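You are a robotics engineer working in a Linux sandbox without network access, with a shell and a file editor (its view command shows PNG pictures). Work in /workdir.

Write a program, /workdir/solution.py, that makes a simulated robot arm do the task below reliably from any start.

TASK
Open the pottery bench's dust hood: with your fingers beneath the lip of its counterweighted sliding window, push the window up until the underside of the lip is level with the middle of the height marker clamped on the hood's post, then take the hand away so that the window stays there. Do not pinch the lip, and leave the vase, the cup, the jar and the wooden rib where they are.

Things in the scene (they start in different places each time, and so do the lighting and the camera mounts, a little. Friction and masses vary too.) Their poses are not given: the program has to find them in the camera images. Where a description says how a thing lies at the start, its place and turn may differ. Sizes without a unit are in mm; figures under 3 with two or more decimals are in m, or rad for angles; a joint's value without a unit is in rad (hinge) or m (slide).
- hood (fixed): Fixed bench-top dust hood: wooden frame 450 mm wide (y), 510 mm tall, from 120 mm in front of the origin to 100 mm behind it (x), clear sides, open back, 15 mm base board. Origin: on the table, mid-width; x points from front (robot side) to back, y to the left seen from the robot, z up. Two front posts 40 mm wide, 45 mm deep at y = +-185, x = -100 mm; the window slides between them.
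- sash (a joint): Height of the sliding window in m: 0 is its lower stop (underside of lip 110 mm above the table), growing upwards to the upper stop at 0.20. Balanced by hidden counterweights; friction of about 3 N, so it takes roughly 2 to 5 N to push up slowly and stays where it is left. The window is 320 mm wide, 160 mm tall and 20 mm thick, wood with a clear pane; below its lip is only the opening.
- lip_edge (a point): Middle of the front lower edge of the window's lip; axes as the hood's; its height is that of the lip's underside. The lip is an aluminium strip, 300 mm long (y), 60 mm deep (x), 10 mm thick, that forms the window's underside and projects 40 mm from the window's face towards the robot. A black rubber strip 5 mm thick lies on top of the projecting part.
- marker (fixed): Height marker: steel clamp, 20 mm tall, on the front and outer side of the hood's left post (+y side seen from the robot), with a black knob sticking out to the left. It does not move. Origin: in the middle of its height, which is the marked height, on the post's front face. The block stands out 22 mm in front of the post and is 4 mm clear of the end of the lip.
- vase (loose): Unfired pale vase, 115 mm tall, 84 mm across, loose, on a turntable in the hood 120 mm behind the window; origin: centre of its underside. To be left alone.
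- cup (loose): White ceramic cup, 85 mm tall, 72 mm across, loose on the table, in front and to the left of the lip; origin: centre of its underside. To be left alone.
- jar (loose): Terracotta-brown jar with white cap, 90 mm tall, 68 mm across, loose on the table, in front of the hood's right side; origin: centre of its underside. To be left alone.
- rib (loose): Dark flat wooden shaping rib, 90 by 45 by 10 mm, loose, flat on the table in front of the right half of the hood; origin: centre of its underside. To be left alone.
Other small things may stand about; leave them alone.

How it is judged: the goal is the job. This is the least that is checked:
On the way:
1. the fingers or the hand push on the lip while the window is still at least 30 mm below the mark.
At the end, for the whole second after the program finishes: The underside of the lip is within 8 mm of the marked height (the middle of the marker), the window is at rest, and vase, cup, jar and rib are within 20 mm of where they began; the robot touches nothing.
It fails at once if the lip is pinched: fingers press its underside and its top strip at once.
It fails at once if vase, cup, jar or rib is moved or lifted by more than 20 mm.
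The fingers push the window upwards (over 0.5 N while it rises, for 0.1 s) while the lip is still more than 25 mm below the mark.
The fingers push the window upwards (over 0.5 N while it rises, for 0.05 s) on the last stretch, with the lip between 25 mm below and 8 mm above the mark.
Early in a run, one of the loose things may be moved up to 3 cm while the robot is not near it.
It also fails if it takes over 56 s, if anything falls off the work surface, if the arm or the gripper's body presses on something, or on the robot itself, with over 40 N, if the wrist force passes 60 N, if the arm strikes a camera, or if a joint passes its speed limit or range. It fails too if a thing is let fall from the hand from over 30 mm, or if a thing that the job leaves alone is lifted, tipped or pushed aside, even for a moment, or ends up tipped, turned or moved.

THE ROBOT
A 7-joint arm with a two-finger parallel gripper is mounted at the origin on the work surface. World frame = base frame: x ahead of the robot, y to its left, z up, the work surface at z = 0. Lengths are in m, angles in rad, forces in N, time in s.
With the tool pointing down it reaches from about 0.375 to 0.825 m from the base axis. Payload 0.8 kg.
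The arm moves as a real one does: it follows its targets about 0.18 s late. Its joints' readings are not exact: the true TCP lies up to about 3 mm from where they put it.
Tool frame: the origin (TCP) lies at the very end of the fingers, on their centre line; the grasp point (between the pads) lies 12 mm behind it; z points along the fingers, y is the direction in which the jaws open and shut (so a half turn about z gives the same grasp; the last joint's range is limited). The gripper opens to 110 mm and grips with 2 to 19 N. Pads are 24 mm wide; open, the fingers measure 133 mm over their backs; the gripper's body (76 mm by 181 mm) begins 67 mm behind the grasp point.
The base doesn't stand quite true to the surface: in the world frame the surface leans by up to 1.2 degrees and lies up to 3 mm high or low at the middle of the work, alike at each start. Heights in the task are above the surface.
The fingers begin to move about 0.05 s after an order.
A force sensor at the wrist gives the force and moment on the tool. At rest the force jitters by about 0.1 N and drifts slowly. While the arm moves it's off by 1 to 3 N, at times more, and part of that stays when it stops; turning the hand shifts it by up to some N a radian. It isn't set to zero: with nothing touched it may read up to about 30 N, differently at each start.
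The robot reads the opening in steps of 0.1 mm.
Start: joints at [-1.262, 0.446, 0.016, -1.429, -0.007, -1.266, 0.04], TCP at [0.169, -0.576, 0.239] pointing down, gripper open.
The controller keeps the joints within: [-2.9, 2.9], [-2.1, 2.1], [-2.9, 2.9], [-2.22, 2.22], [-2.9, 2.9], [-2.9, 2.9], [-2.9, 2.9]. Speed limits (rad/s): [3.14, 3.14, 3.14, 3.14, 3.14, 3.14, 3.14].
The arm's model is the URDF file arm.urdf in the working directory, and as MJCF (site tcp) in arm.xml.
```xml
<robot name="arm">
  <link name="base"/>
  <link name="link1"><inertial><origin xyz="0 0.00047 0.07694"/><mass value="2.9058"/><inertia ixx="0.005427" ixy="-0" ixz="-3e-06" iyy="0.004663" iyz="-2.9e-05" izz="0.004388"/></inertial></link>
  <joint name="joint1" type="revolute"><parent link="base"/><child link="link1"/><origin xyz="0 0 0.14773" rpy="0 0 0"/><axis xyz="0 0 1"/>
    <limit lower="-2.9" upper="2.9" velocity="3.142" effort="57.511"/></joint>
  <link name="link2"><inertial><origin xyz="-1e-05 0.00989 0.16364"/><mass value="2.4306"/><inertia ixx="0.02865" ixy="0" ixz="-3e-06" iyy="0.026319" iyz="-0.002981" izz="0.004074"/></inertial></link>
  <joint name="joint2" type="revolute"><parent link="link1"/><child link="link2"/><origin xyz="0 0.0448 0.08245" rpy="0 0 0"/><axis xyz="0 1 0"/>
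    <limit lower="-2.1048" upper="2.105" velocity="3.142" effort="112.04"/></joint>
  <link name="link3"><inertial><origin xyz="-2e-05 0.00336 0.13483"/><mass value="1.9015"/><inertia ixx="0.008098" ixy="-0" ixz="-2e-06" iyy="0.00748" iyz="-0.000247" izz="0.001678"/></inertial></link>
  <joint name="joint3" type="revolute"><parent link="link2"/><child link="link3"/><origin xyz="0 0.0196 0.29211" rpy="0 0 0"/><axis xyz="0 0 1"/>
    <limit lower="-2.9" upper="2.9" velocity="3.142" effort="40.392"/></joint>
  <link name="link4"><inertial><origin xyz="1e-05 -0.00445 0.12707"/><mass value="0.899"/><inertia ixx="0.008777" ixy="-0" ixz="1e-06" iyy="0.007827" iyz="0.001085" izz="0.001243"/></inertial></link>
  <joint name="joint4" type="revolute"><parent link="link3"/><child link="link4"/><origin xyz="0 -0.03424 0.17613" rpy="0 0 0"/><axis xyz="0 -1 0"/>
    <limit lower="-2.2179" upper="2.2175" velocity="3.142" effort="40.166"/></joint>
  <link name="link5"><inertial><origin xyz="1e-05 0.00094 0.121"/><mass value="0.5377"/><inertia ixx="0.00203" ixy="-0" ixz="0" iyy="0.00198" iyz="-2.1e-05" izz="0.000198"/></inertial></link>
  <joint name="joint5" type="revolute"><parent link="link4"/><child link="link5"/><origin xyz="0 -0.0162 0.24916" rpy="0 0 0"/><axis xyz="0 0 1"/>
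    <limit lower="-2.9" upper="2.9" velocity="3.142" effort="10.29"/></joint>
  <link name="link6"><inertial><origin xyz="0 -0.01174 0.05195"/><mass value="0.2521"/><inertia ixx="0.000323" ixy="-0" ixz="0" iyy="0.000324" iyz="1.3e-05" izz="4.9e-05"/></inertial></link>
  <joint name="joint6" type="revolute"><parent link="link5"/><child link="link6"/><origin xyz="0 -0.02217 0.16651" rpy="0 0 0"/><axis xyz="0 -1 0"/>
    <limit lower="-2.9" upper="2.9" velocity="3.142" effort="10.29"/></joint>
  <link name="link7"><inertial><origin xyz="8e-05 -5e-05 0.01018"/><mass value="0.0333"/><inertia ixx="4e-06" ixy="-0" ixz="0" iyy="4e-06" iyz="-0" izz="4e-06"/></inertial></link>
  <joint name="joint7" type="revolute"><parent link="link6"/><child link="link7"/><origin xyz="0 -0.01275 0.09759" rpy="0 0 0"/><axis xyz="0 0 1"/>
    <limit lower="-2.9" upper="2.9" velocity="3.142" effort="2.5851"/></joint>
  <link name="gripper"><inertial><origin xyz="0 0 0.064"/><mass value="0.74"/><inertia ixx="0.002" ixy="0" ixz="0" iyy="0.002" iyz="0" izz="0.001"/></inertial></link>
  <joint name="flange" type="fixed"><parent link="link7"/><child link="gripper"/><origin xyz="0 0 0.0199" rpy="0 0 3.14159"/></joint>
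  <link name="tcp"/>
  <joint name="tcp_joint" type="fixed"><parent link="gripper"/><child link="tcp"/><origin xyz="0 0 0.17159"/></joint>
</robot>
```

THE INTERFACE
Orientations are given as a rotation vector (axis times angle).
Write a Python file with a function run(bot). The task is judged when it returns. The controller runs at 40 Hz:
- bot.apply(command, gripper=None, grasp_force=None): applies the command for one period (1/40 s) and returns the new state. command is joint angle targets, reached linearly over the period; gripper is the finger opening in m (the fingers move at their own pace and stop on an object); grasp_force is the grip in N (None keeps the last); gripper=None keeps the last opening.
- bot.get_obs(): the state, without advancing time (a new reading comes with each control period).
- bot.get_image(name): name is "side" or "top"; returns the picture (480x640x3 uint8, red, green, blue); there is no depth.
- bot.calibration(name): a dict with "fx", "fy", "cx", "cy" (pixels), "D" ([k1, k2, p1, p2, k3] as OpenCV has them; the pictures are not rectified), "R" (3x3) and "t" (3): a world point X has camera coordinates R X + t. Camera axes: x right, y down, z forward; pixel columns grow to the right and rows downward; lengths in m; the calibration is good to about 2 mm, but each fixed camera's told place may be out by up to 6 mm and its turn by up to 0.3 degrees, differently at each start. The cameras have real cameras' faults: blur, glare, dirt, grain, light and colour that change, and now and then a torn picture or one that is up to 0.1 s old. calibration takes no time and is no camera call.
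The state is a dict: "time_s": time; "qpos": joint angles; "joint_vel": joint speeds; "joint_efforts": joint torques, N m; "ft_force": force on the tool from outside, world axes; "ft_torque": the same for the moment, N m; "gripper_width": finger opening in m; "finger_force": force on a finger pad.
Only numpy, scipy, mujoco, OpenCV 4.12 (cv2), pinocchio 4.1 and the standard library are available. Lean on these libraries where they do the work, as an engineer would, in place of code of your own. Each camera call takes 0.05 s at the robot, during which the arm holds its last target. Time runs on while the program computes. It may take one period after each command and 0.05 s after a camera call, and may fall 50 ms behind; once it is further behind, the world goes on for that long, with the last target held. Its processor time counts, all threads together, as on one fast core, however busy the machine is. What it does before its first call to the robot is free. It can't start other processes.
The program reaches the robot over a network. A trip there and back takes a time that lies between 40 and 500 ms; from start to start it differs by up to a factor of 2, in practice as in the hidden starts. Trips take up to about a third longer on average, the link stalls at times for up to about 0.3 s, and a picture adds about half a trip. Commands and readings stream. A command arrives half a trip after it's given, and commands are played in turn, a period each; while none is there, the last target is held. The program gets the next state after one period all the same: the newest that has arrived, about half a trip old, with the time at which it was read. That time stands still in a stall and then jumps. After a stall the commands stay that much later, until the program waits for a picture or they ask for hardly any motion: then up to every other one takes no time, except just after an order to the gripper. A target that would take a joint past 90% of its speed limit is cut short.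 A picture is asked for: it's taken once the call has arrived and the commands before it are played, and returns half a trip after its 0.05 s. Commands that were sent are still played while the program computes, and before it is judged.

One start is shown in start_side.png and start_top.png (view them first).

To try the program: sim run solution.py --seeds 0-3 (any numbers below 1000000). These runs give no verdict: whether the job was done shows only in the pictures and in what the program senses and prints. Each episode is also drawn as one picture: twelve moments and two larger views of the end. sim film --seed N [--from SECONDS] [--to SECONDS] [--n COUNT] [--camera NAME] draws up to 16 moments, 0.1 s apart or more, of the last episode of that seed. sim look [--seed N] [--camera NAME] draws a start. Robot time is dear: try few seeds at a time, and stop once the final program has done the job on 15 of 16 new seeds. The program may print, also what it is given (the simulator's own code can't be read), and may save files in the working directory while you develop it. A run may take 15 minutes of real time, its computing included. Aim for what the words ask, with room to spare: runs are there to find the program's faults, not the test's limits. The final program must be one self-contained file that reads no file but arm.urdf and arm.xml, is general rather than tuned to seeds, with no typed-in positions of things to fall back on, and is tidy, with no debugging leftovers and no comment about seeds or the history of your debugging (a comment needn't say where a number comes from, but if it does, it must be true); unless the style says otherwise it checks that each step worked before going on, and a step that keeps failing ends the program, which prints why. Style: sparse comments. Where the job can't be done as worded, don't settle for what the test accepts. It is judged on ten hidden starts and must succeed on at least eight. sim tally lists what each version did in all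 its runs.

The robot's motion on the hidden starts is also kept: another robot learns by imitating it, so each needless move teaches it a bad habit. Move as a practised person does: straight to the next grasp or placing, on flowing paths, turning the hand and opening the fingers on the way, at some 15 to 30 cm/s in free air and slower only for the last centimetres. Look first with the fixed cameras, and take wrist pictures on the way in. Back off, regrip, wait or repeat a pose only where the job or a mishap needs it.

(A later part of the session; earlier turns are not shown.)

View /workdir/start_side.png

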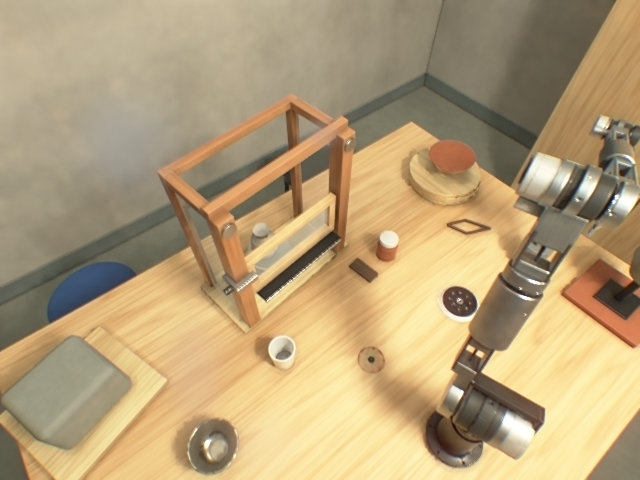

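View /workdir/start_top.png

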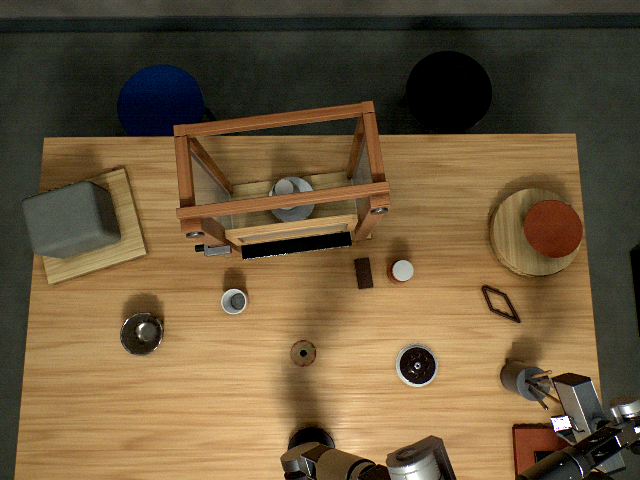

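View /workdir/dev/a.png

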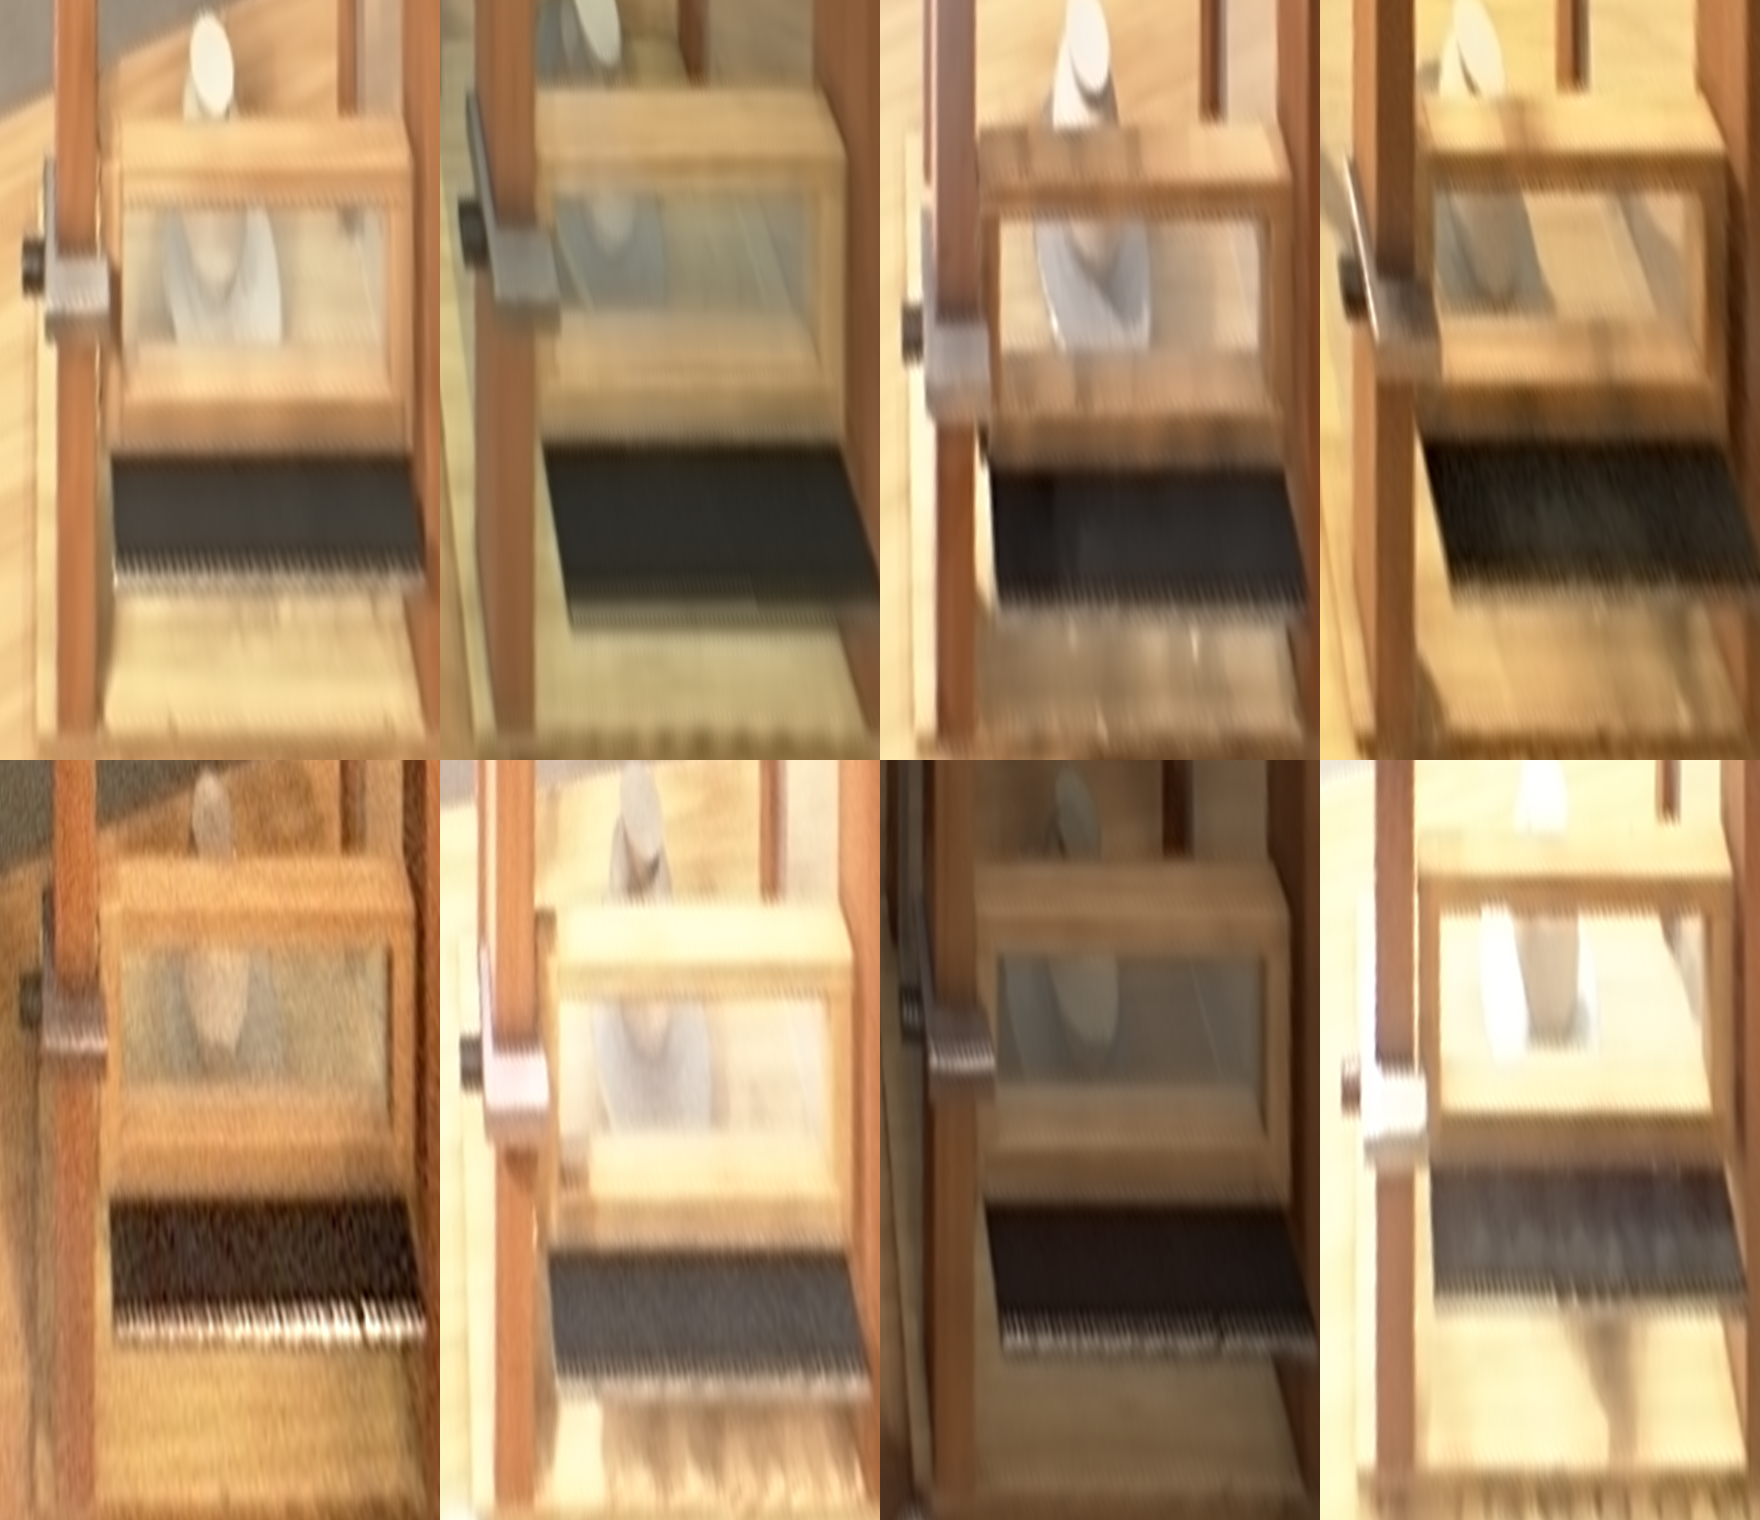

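```bash
cd /workdir; cat > dev/ba2.py <<'E'
from vis import *
import vis,glob,sys
g,P=pickle.load(open('dev/ba.pkl','rb'))
g.update(wb=30,bsx0=-120,bsx1=100,bsy=225,wi=140);G=dict(g)
def boxes(g,s,m):
    B=vis.boxes(g,s,m)
    E=[[g['wx0'],g['wx1'],-160,160,s+10,s+g['wb']],[g['bsx0'],g['bsx1'],-g['bsy'],g['bsy'],0,15],[g['wx0'],g['wx1'],g['wi'],160,s+10,s+g['wz']],[g['wx0'],g['wx1'],-160,-g['wi'],s+10,s+g['wz']],[-150,-90,-150,150,s,s+10]]
    return np.r_[B,np.array(E).reshape(-1,3,2)/1000]
def extra(v,B):
    o=[]
    for i,fx,fz in((8,0,1),(12,0,1),(13,0,1)):
        t=np.linspace(.08,.92,10)
        o+=[(i,(fx,a,fz),(fx,b,fz)) for a,b in zip(t,t[1:])]
    I=np.array([x[0] for x in o]);F=np.array([x[1:] for x in o],float)
    ok=(hit(v.o,pts(B,I,F).reshape(-1,3)-v.o,B).min(1)>.998).reshape(-1,2).all(1)
    return I[ok],F[ok]
D=[load(k) for k in range(8)]
keys='top bx0 bx1 bz0 bz1 sy0 sy1 sz0 sz1 kx0 kx1 px0 px1 py0 py1 wz wr wb lx0 lx1 wx0 wx1 wi'.split()
for r in(2,1.5,1.2,1.2):
    M=[]
    for d,p in zip(D,P):
        B=boxes(g,*p[18:]*1000);m=[]
        for c,(v,im) in enumerate(zip(views(d,p),d['im'])):
            I,F=pieces(v,B,[*range(10),12,13,14,15])
            if c==0:
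                ok=~((I==9)&(F[:,:,0].max(1)==0));I2,F2=extra(v,B);I,F=np.r_[I[ok],I2],np.r_[F[ok],F2]
            m.append((I,F,*measure(im,v.proj(pts(B,I,F)),r)))
        M.append(m)
    def one(k,p,gv):
        B=boxes({**g,**dict(zip(keys,gv*1000))},*p[18:]*1000)
        e=np.concatenate([((v.proj(pts(B,I,F).mean(1))-u)*n).sum(1) for v,(I,F,u,n,w) in zip(views(D[k],p),M[k])])/.35
        z,a,b=gv[-3:]
        return np.r_[e,(p[2:5]-[z+a*p[1]-b*(p[0]-.72),a,b])/2e-4,p[5:18]/SIG[5:]]
    gv=np.r_[np.array([g[k] for k in keys])/1000,P[:,2:5].mean(0)];ng=len(gv);n=ng+20*len(D)
    for it in range(8):
        H=np.zeros((n,n));b=np.zeros(n);H[:ng,:ng]=np.eye(ng)/.01**2;b[:ng-3]=(gv[:-3]-np.array([G[k] for k in keys])/1000)/.01**2;med=[]
        for k in range(len(D)):
            x=np.r_[gv,P[k]];f=lambda x:one(k,x[ng:],x[:ng]);e=f(x)
            J=np.array([(f(x+1e-6*u)-e)/1e-6 for u in np.eye(len(x))]).T
            w=np.r_[np.r_[M[k][0][4],M[k][1][4]]**2/(1+e[:-16]**2),np.ones(16)];med.append(np.median(abs(e[:-16]))*35)
            ix=np.r_[:ng,ng+20*k:ng+20*k+20];H[np.ix_(ix,ix)]+=J.T@(J*w[:,None]);b[ix]+=J.T@(w*e)
        dx=-np.linalg.solve(H,b);gv+=dx[:ng];P+=dx[ng:].reshape(-1,20)
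    g.update(zip(keys,gv*1000));print(np.array(med))
sd=np.sqrt(np.diag(np.linalg.inv(H)))*1000
print(' '.join(f'{k}={g[k]:.1f}({s:.1f})' for k,s in zip(keys,sd)),gv[-3:]*1000,sd[ng-3:ng]);print(P*1000)
pickle.dump((g,P),open('dev/ba2.pkl','wb'))
vis.boxes=boxes
cv2.imwrite('dev/a.png',draw(D[5],P[5],g,3))
E
python3 dev/ba2.py
```

View /workdir/dev/a.png

```text
Traceback (most recent call last):
  File "/workdir/dev/ba2.py", line 42, in <module>
    dx=-np.linalg.solve(H,b);gv+=dx[:ng];P+=dx[ng:].reshape(-1,20)
        ~~~~~~~~~~~~~~~^^^^^
numpy.linalg.LinAlgError: Singular matrix
```

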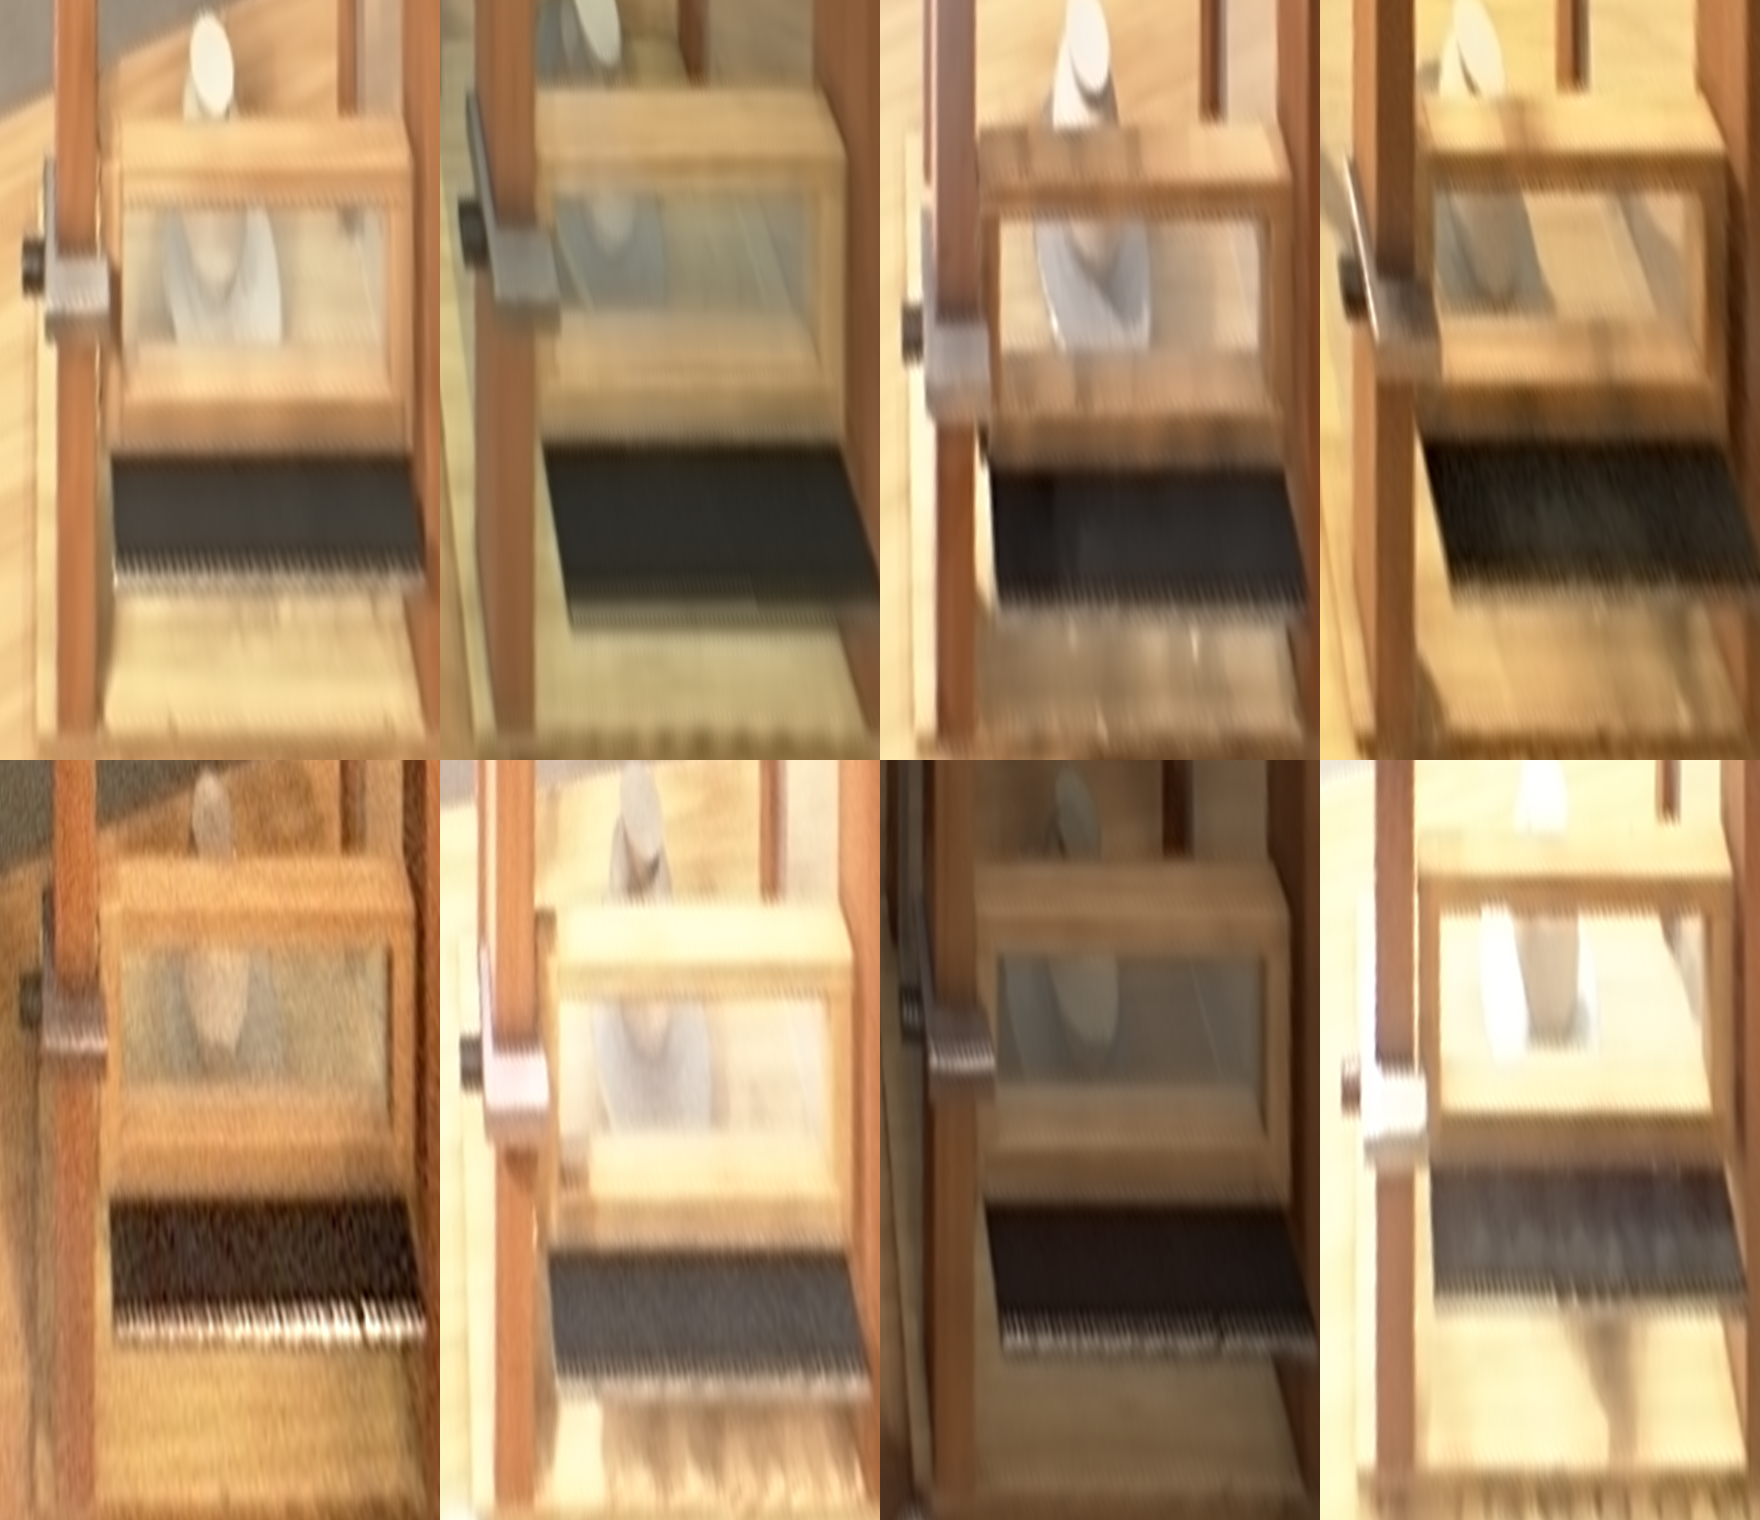

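```bash
cd /workdir; sed -i 's/H=np.zeros((n,n));b/H=np.eye(n);b/; s/B=vis.boxes(g,s,m)/B=B0(g,s,m)/; s/^g.update(wb/B0=vis.boxes;g.update(wb/' dev/ba2.py; python3 dev/ba2.py
```

```text
[24.  14.5 17.9 19.9 22.4 22.2 16.4 28.2]
[22.1 15.5 17.1 17.5 21.9 20.9 14.8 28.3]
[22.1 15.  16.2 16.1 20.8 21.  14.9 26.6]
[21.5 14.6 16.  15.8 21.2 21.1 15.2 26.2]
top=494.6(1.5) bx0=-97.1(0.3) bx1=-78.8(0.3) bz0=485.3(1.0) bz1=516.7(1.0) sy0=178.0(0.2) sy1=202.7(0.2) sz0=473.7(0.8) sz1=496.5(0.8) kx0=76.0(0.4) kx1=94.4(0.3) px0=73.2(0.3) px1=96.4(0.4) py0=178.3(0.2) py1=202.1(0.2) wz=161.2(0.7) wr=20.2(0.5) wb=42.4(0.7) lx0=-149.4(0.3) lx1=-111.0(0.3) wx0=-110.9(0.3) wx1=-90.1(0.3) wi=138.6(0.4) [-11.8 -11.7   1.5] [1.2 0.7 1.1]
[[ 747.6   -3.4  -11.7  -11.7    1.6 -215.     1.3    2.5   -2.    -2.5    1.8   -2.2    0.9   -3.6   -1.4   -1.1   -1.4    1.7  128.7  263.4]
 [ 713.6   60.1  -12.5  -11.7    1.6  195.9    1.3   -1.7    3.    -1.5    2.4   -0.7   -2.9    2.     1.3   -2.8   -3.8    0.   129.1  280.9]
 [ 695.5    4.5  -11.7  -11.7    1.5 -180.4   -2.4    0.1   -1.5    1.6   -1.9    0.4    2.6    0.    -4.9    1.2   -0.5    0.   120.4  208.1]
 [ 702.9 -105.9  -10.5  -11.8    1.5   35.3   -1.     0.3   -3.1    3.     2.5   -1.1    2.2   -1.5   -4.5   -2.1    2.5   -1.3  134.4  251.6]
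 [ 761.6   21.1  -12.1  -11.7    1.5 -186.    -0.3   -0.7    1.8   -3.1   -1.6   -1.6   -0.7    2.     3.2   -1.    -0.8    2.2  138.6  262.2]
 [ 750.4   30.6  -12.2  -11.7    1.5  -97.8    0.3   -0.7    1.2   -0.    -1.    -0.7   -1.1    1.     1.5   -1.6   -0.4    1.3  111.9  235.5]
 [ 722.6  -54.6  -11.1  -11.8    1.5  -53.4   -1.1   -3.3   -3.1    1.3   -0.3    1.6    0.4    1.1   -2.2    0.9    3.    -2.   133.8  258.3]
 [ 738.6   58.3  -12.5  -11.7    1.4 -116.6   -1.1    7.6    7.9    1.    -3.1    1.3    2.    -0.3    1.     5.3    0.4    0.3  157.4  183.1]]
```

```bash
cd /workdir; sed -i 's/draw(D\[5\],P\[5\],g,3)/np.vstack([draw(D[k],P[k],g,3) for k in (5,7)])/' dev/ba2.py; python3 dev/ba2.py >/dev/null
```

View /workdir/dev/a.png

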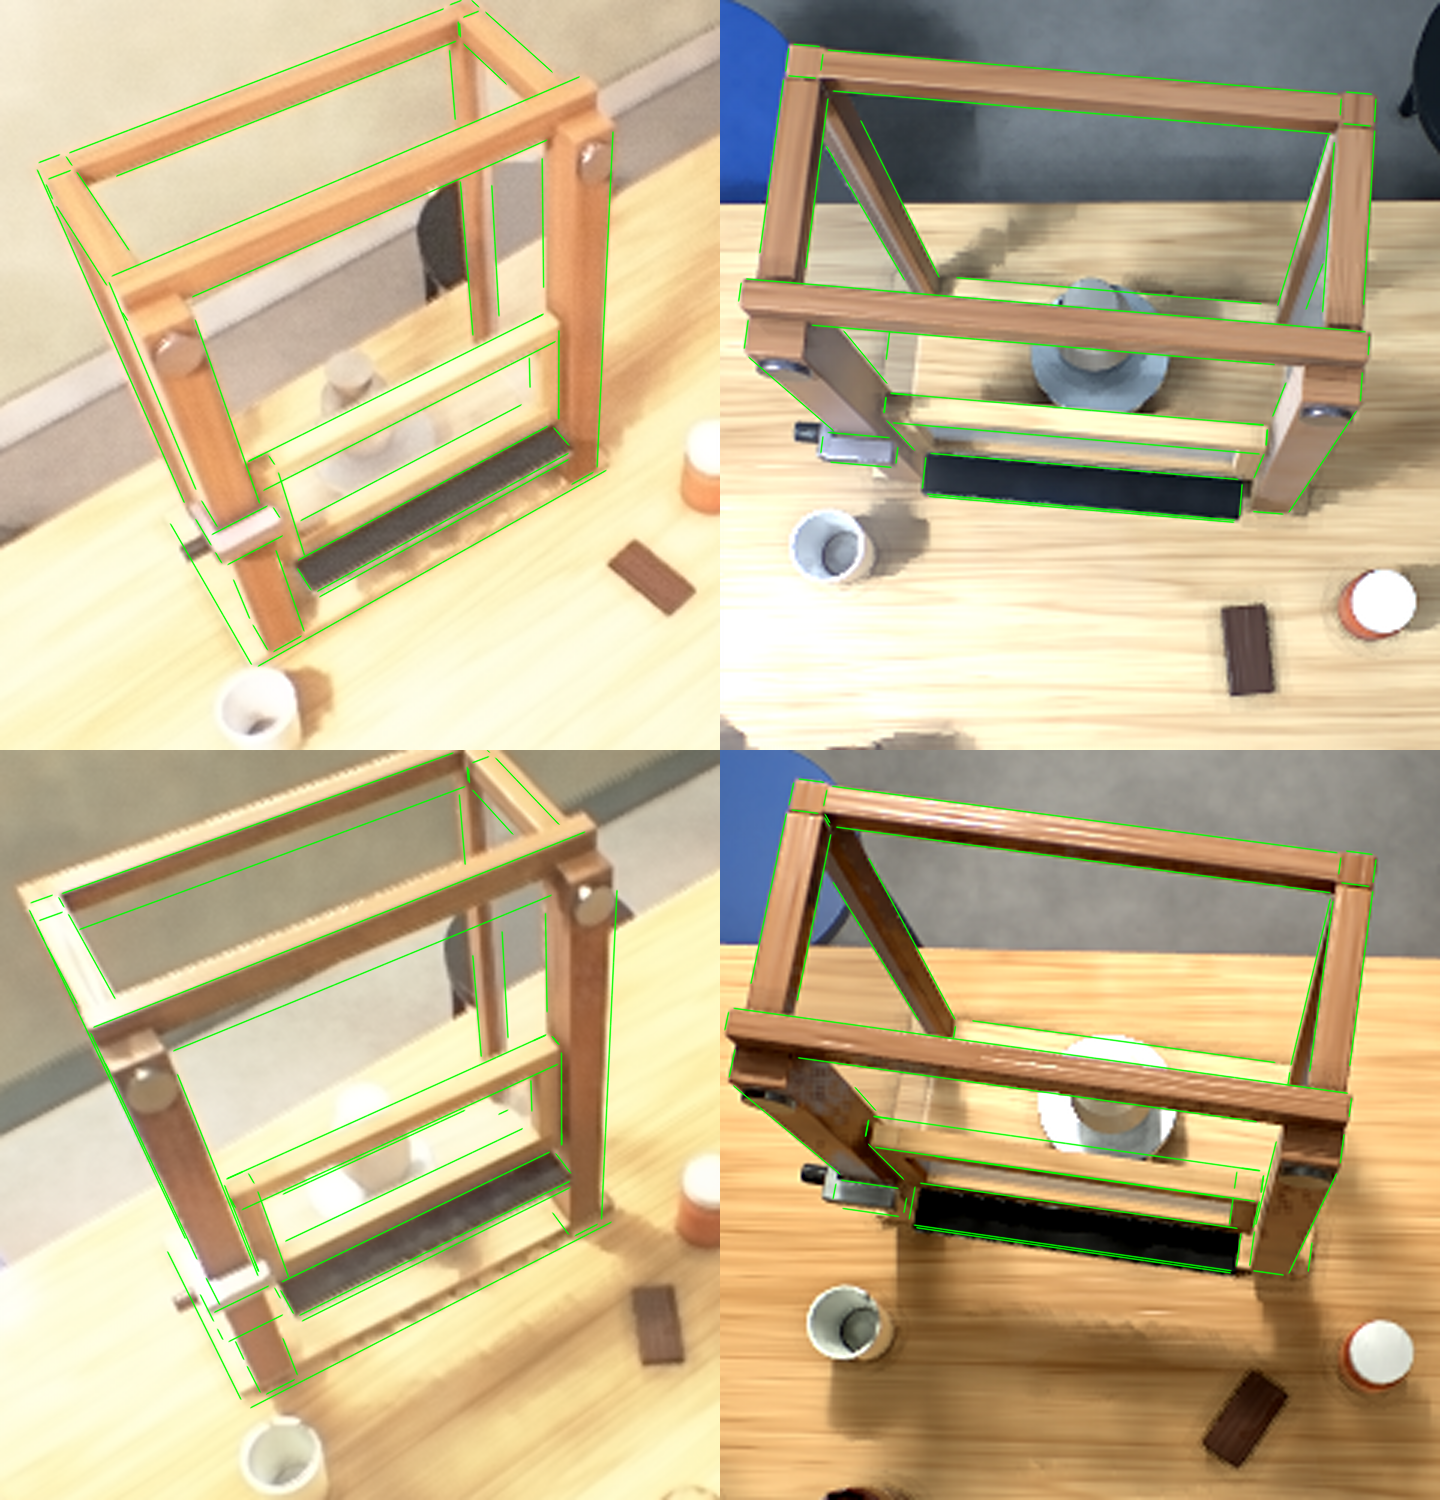

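```bash
cd /workdir; python3 - <<'E'
s=open('dev/vis.py').read()
s=s.replace("for r in(6,4,2,1.5):","for r in(3,2.5,1.5,1.2):")
s=s.replace("M.append((X.mean(1),*measure(im,v.proj(X),r)))","U=v.proj(X);M.append((X.mean(1),*measure(im,U+(shift(im,U) if r>2 else 0),r)))")
s=s.replace("def coarse(",'''def shift(im,U):
    n,off,g=profile(im,U,14);a=np.arange(-9.5,9.6,.5);S=np.stack(np.meshgrid(a,a),-1).reshape(-1,2)
    g=g/(g+g.mean(1,keepdims=True)*1.5+1e-6)
    return S[g[np.arange(len(U)),np.rint((S@n.T-off[0])*4).astype(int)].sum(1).argmax()]
def coarse(''')
s=s.replace("def profile(im,U,r):","import os\nGAM=float(os.environ.get('GAM',2.2))\ndef profile(im,U,r,gam=1):").replace("    return n,off[2:-2]","    S=(S.clip(0)/255)**gam\n    return n,off[2:-2]")
s=s.replace("n,off,g=profile(im,U,r)\n","n,off,g=profile(im,U,r,GAM)\n")
s=s.replace("top=485,bx0=-97,bx1=-78,bz0=480,bz1=505,by=205,sy0=180,sy1=203,sz0=462,sz1=485,kx0=73,kx1=95,px0=72,px1=96,py0=180,py1=204","top=488,bx0=-97,bx1=-78.5,bz0=478,bz1=509,by=205,sy0=178,sy1=202.5,sz0=466,sz1=489,kx0=75.5,kx1=94.5,px0=73,px1=96.5,py0=178,py1=202")
open('dev/vis.py','w').write(s)
s=open('dev/ba2.py').read()
s=s.replace(",(13,0,1)):","):").replace("12,13,14,15]","12,14,15]")
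open('dev/ba2.py','w').write(s)
E
for G in 1 2.2; do export GAM=$G; python3 dev/vis.py | head -8;python3 dev/ba2.py | tail -10; done
```

```text
0.3 [743.1  -1.9  -2.6] [ -0.6   0.4 -12.3] 125.0 [127. 124.] 267.0 [266. 268.] [ 1.6  3.1  0.2 -1.9  0.4 -0.8  0.1 -2.9 -0.1  1.4  0.4  1.1]
0.35 [710.2  61.7  -5.3] [-0.6  0.3 11.3] 123.0 [123. 123.] 282.0 [259. 281.] [ 1.4 -1.2  3.6  0.8  1.9 -0.5 -3.   1.7  0.5 -1.1 -2.6  0. ]
0.28 [697.7   5.8   0.4] [ -0.6  -0.1 -10.3] 115.0 [114. 115.] 215.0 [212. 219.] [-2.2  1.8  0.6  0.  -0.7  0.3  2.4  0.2 -1.9 -0.9  0.6 -0.7]
0.29 [ 702.3 -109.4    1.4] [-0.9  0.   2. ] 127.0 [127. 124.] 255.0 [255. 254.] [-1.8  1.6 -1.2  1.2  0.7  0.2  2.7 -0.5 -0.9 -0.5 -0.4 -1.1]
0.31 [760.8  23.3  -5.8] [ -0.5   0.1 -10.7] 129.0 [134. 131.] 263.0 [277. 264.] [-0.4 -0.1  2.7 -0.9 -1.2 -1.6 -0.8  1.6  0.9 -0.9  0.6  1.7]
0.35 [751.8  31.   -4.2] [-0.7 -0.1 -5.6] 104.0 [105. 102.] 247.0 [225. 232.] [ 0.3  0.8  1.4  1.6 -0.8  0.3 -0.4  0.1  0.8 -2.7 -0.4  0.3]
0.31 [723.4 -55.5   1.3] [-0.7  0.  -3.1] 126.0 [126. 125.] 270.0 [270. 259.] [-1.1 -1.5 -1.1 -0.4 -0.5  1.7  0.6  1.2  0.9 -0.1  2.1 -1.8]
0.29 [746.8  58.6  -1.4] [-0.7 -0.1 -6.9] 128.0 [128. 130.] 198.0 [195. 203.] [-2.8  0.2  0.1  0.1 -0.4  0.8  2.2  1.8  0.3 -1.   1.  -1.6]
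[20.6 12.9 13.7 15.4 19.4 19.  13.9 18.7]
top=489.8(1.8) bx0=-97.4(0.3) bx1=-79.2(0.4) bz0=481.4(1.3) bz1=513.3(1.3) sy0=177.9(0.2) sy1=202.5(0.2) sz0=469.6(1.2) sz1=492.4(1.2) kx0=75.6(0.4) kx1=93.9(0.4) px0=72.6(0.4) px1=95.9(0.4) py0=178.3(0.2) py1=202.0(0.2) wz=161.0(0.7) wr=20.2(0.5) wb=42.0(0.7) lx0=-150.2(0.4) lx1=-111.9(0.4) wx0=-111.4(0.3) wx1=-90.7(0.3) wi=138.5(0.4) [ -6.4 -11.9   1. ] [1.6 0.7 1.2]
[[ 747.2   -3.5   -6.4  -11.9    1.  -214.8    1.4    3.2   -1.    -2.2    1.1   -1.7    0.7   -3.5   -0.5   -0.2   -1.1    1.7  125.4  264.6]
 [ 713.4   59.9   -7.1  -11.9    1.   196.2    1.4   -1.     3.6   -1.4    1.9   -0.7   -2.9    1.8    2.1   -2.5   -4.     0.4  126.2  282. ]
 [ 695.9    4.6   -6.4  -11.9    1.  -180.4   -2.2    0.9   -0.7    1.6   -1.8    0.2    2.6   -0.2   -4.2    0.9   -0.4    0.2  117.3  214.6]
 [ 702.8 -105.8   -5.1  -12.     1.    35.5   -0.9    0.8   -3.1    2.8    2.3   -1.3    2.3   -1.8   -3.8   -1.9    2.3   -0.9  131.5  255.8]
 [ 761.3   21.2   -6.7  -11.9    1.  -186.2   -0.6    0.4    3.7   -2.2   -1.8   -1.5   -0.6    2.5    4.1    0.2   -0.6    2.   134.9  262.4]
 [ 750.4   30.5   -6.8  -11.9    1.   -98.     0.3    0.2    2.3    0.4   -1.3   -0.4   -1.     1.1    2.4   -1.1   -0.5    1.2  108.2  248.5]
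 [ 722.3  -54.7   -5.7  -11.9    1.   -53.4   -1.2   -2.6   -2.1    1.6   -0.7    1.9    0.4    1.3   -1.3    1.8    3.    -2.   130.4  269. ]
 [ 744.    58.5   -7.1  -11.9    1.  -119.2   -2.9   -1.5   -1.6    0.2   -1.2    0.     2.     2.    -0.6    1.9    0.7   -0.6  132.6  198.3]]
0.3 [743.5  -2.3  -3.1] [ -0.6   0.3 -12.3] 125.0 [127. 125.] 265.0 [266. 269.] [ 1.7  3.  -0.1 -1.8  0.4 -0.8  0.1 -2.9  0.4  1.4  0.5  1.2]
0.35 [709.6  61.8  -5.5] [-0.6  0.3 11.3] 124.0 [123. 124.] 283.0 [260. 282.] [ 1.8 -1.3  3.1  1.   1.4 -0.9 -3.2  1.4  1.2 -1.2 -2.4  0.7]
0.28 [697.6   5.5   0.2] [ -0.6  -0.1 -10.3] 115.0 [115. 117.] 220.0 [213. 220.] [-2.1  2.1  0.4  0.4 -0.7  0.1  2.6 -0.1 -1.6 -1.   0.3 -0.4]
0.29 [ 700.9 -109.1    1.3] [-0.9  0.1  2. ] 128.0 [129. 127.] 256.0 [255. 245.] [-1.8  1.9 -1.6  1.5  0.7 -0.4  3.  -0.9 -0.5 -0.4 -0.6 -0.5]
0.31 [762.4  22.6  -6.5] [ -0.6  -0.  -10.6] 132.0 [132. 129.] 264.0 [276. 265.] [-0.6 -0.1  2.3 -0.4 -0.8 -1.5 -0.4  1.7  1.5 -1.1  0.2  1.4]
0.35 [751.   31.1  -4.5] [-0.6 -0.  -5.6] 105.0 [105. 106.] 248.0 [225. 233.] [ 0.9  0.5  1.3  1.5 -1.4  0.2 -0.9 -0.1  1.2 -2.9  0.   1. ]
0.31 [723.2 -55.1   1. ] [-0.7  0.  -3.1] 126.0 [126. 126.] 270.0 [270. 258.] [-1.4 -1.7 -1.6 -0.3 -0.3  0.9  0.9  1.4  1.5  0.2  1.8 -1.4]
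0.29 [745.8  58.6  -1.5] [-0.7 -0.  -6.9] 130.0 [129. 132.] 197.0 [196. 206.] [-2.8  0.3 -0.1  0.1 -0.4  0.6  2.4  1.7  0.5 -1.   1.  -1.5]
[22.6 15.4 19.3 15.  20.5 18.3 17.2 19.3]
top=491.9(1.8) bx0=-96.7(0.3) bx1=-78.1(0.3) bz0=481.9(1.4) bz1=512.4(1.4) sy0=178.1(0.2) sy1=202.6(0.2) sz0=469.4(1.3) sz1=492.6(1.2) kx0=77.0(0.4) kx1=94.7(0.4) px0=72.4(0.4) px1=96.7(0.4) py0=178.2(0.2) py1=201.8(0.2) wz=160.8(0.8) wr=20.7(0.5) wb=41.8(0.8) lx0=-150.5(0.4) lx1=-110.3(0.4) wx0=-110.4(0.3) wx1=-90.0(0.3) wi=138.1(0.4) [ -7.2 -11.8   0.3] [1.6 0.8 1.2]
[[ 747.3   -2.9   -7.2  -11.8    0.3 -215.9    0.9    3.1   -0.2   -1.5    2.1   -2.2    0.8   -2.6   -0.2    0.3   -0.7    1.1  124.4  264.2]
 [ 713.1   59.8   -7.9  -11.8    0.3  196.     1.5   -1.7    2.5   -1.8    1.8   -1.    -3.     1.8    2.4   -2.7   -4.     0.7  125.9  283.3]
 [ 695.1    4.3   -7.2  -11.8    0.3 -180.8   -2.3    0.5   -1.1    1.6   -2.1    0.1    2.5    0.1   -3.5    1.4   -0.7    0.5  118.   216. ]
 [ 702.9 -106.3   -5.9  -11.9    0.3   35.    -1.3    0.5   -3.4    2.4    2.6   -1.5    2.6   -1.5   -3.7   -2.3    1.7   -1.   132.1  257.1]
 [ 760.5   21.5   -7.5  -11.8    0.3 -185.9   -0.5    0.5    3.7   -1.1   -2.2   -1.4   -0.6    2.4    4.6    0.5   -0.5    2.2  134.1  260.9]
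 [ 750.2   30.5   -7.6  -11.8    0.3  -98.4    0.6    0.2    1.8    0.3   -1.5   -0.3   -1.     0.8    2.4   -1.8   -0.5    1.4  108.6  249.4]
 [ 721.9  -54.5   -6.5  -11.8    0.3  -54.    -1.6   -3.1   -2.7    1.7   -0.6    1.8    0.8    1.6   -0.5    2.4    2.8   -2.1  129.8  269.6]
 [ 743.6   58.6   -7.9  -11.8    0.3 -119.1   -2.8   -1.6   -1.9    0.4   -1.2   -0.1    2.     1.9   -0.3    1.5    0.9   -0.5  133.   197.9]]
```

```bash
cd /workdir; cat > dev/bands.py <<'E'
from vis import *
from scipy.special import ndtr
def free(v,im,x0,ys,E,h,bumps=(),gam=2.2):
    E=np.array(E,float);o=v.o*1000;k=(x0-o[0])/(E[:,0]-o[0]);e0=o[2]+(E[:,1]+h-o[2])*k
    z=np.arange(e0.min()-16,e0.max()+16,1.)
    X=np.stack(np.broadcast_arrays(x0,ys[None],z[:,None]),-1)/1000
    S=((cv2.remap(im,v.proj(X).astype('f4'),None,cv2.INTER_CUBIC).clip(0)/255)**gam).mean(1)
    def res(p):
        T=(z[:,None]-p[1:])/p[0];A=np.c_[np.ones(len(z)),ndtr(T),np.exp(-.5*T[:,list(bumps)]**2)]
        return np.r_[(S-A@np.linalg.lstsq(A,S,rcond=None)[0]).ravel()/S.std(0).mean(),(p[1:]-e0)*.01]
    r=least_squares(res,np.r_[3.5,e0]);return h+(r.x[1:]-e0)/k,r.x[0],S
if __name__=='__main__':
  g,P=pickle.load(open('dev/ba2.pkl','rb'));M=[250,268,218,246,265,240,262,224];pl=np.full((1600,1500,3),255,'u1')
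  for k,p in enumerate(P):
    d=load(k);v=views(d,p)[0];im=d['im'][0]
    a=free(v,im,-122.5,np.arange(171,199.),[(-144.5,-10),(-144.5,10),(-122.5,10)],M[k],[1])
    b=free(v,im,-122.5,np.arange(227,237.),[(-122.5,-16),(-122.5,16)],M[k]+5)
    c=free(v,im,-122.5,np.arange(30,130.,2),[(-150,0),(-150,10),(-110,15),(-110,41)],p[18]*1000,[1])
    e=free(v,im,-122.5,np.arange(-100,120.,2),[(-110,140),(-110,160),(-90,160)],p[18]*1000)
    print(k,*[f'{x[0]} s{x[1]:.1f}' for x in(a,b,c,e)],round(b[0].mean(),1))
    for x,u in zip((a,b,c,e),(0,350,600,1100)):
        for ch in range(3):cv2.polylines(pl,[np.c_[u+np.arange(len(x[2]))*3,200*k+195-x[2][:,ch]/x[2].max()*185].astype('i4')],0,tuple(int(t) for t in np.eye(3)[2-ch]*200),1,cv2.LINE_AA)
  cv2.imwrite('dev/a.png',pl)
E
python3 dev/bands.py
```

View /workdir/dev/a.png

```text
0 [246.2 250.4 243.7] s3.1 [251.5 250.5] s2.5 [130.9 124.8 125.3 123.3] s4.0 [122.2 125.4 125. ] s2.9 251.0
1 [270.1 270.9 257.7] s4.8 [267.1 270.8] s2.4 [131.7 126.  126.8 123.5] s4.7 [126.5 126.5 127.5] s3.2 268.9
2 [220.3 222.4 211.9] s3.4 [219.7 218.4] s2.6 [107.7 119.6 119.7 115.5] s5.2 [117.3 117.9 117.4] s2.9 219.0
3 [241.9 246.8 231.1] s4.2 [183.2 245.4] s23.3 [133.4 133.3 132.4 133.1] s4.3 [130.7 132.7 134.3] s2.9 214.3
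4 [266.1 265.2 270.5] s3.9 [265.3 265.6] s3.2 [138.8 133.7 134.5 130. ] s4.5 [134.3 133.8 135.9] s2.9 265.4
5 [234.5 234.2 227.8] s2.4 [235.6 232. ] s2.1 [104.2 112.1 108.4 106.3] s3.4 [107.2 109.1 113.6] s3.2 233.8
6 [277.9 252.3 264.5] s4.3 [257.5 259.2] s1.5 [132.2 132.6 130.2 128.3] s3.6 [130.  124.1 128.7] s5.2 258.4
7 [223.6 231.7 216.5] s2.7 [224.9 217.4] s4.1 [135.8 135.  133.4 132.4] s2.7 [133.3 133.5 128.2] s2.9 221.2
```

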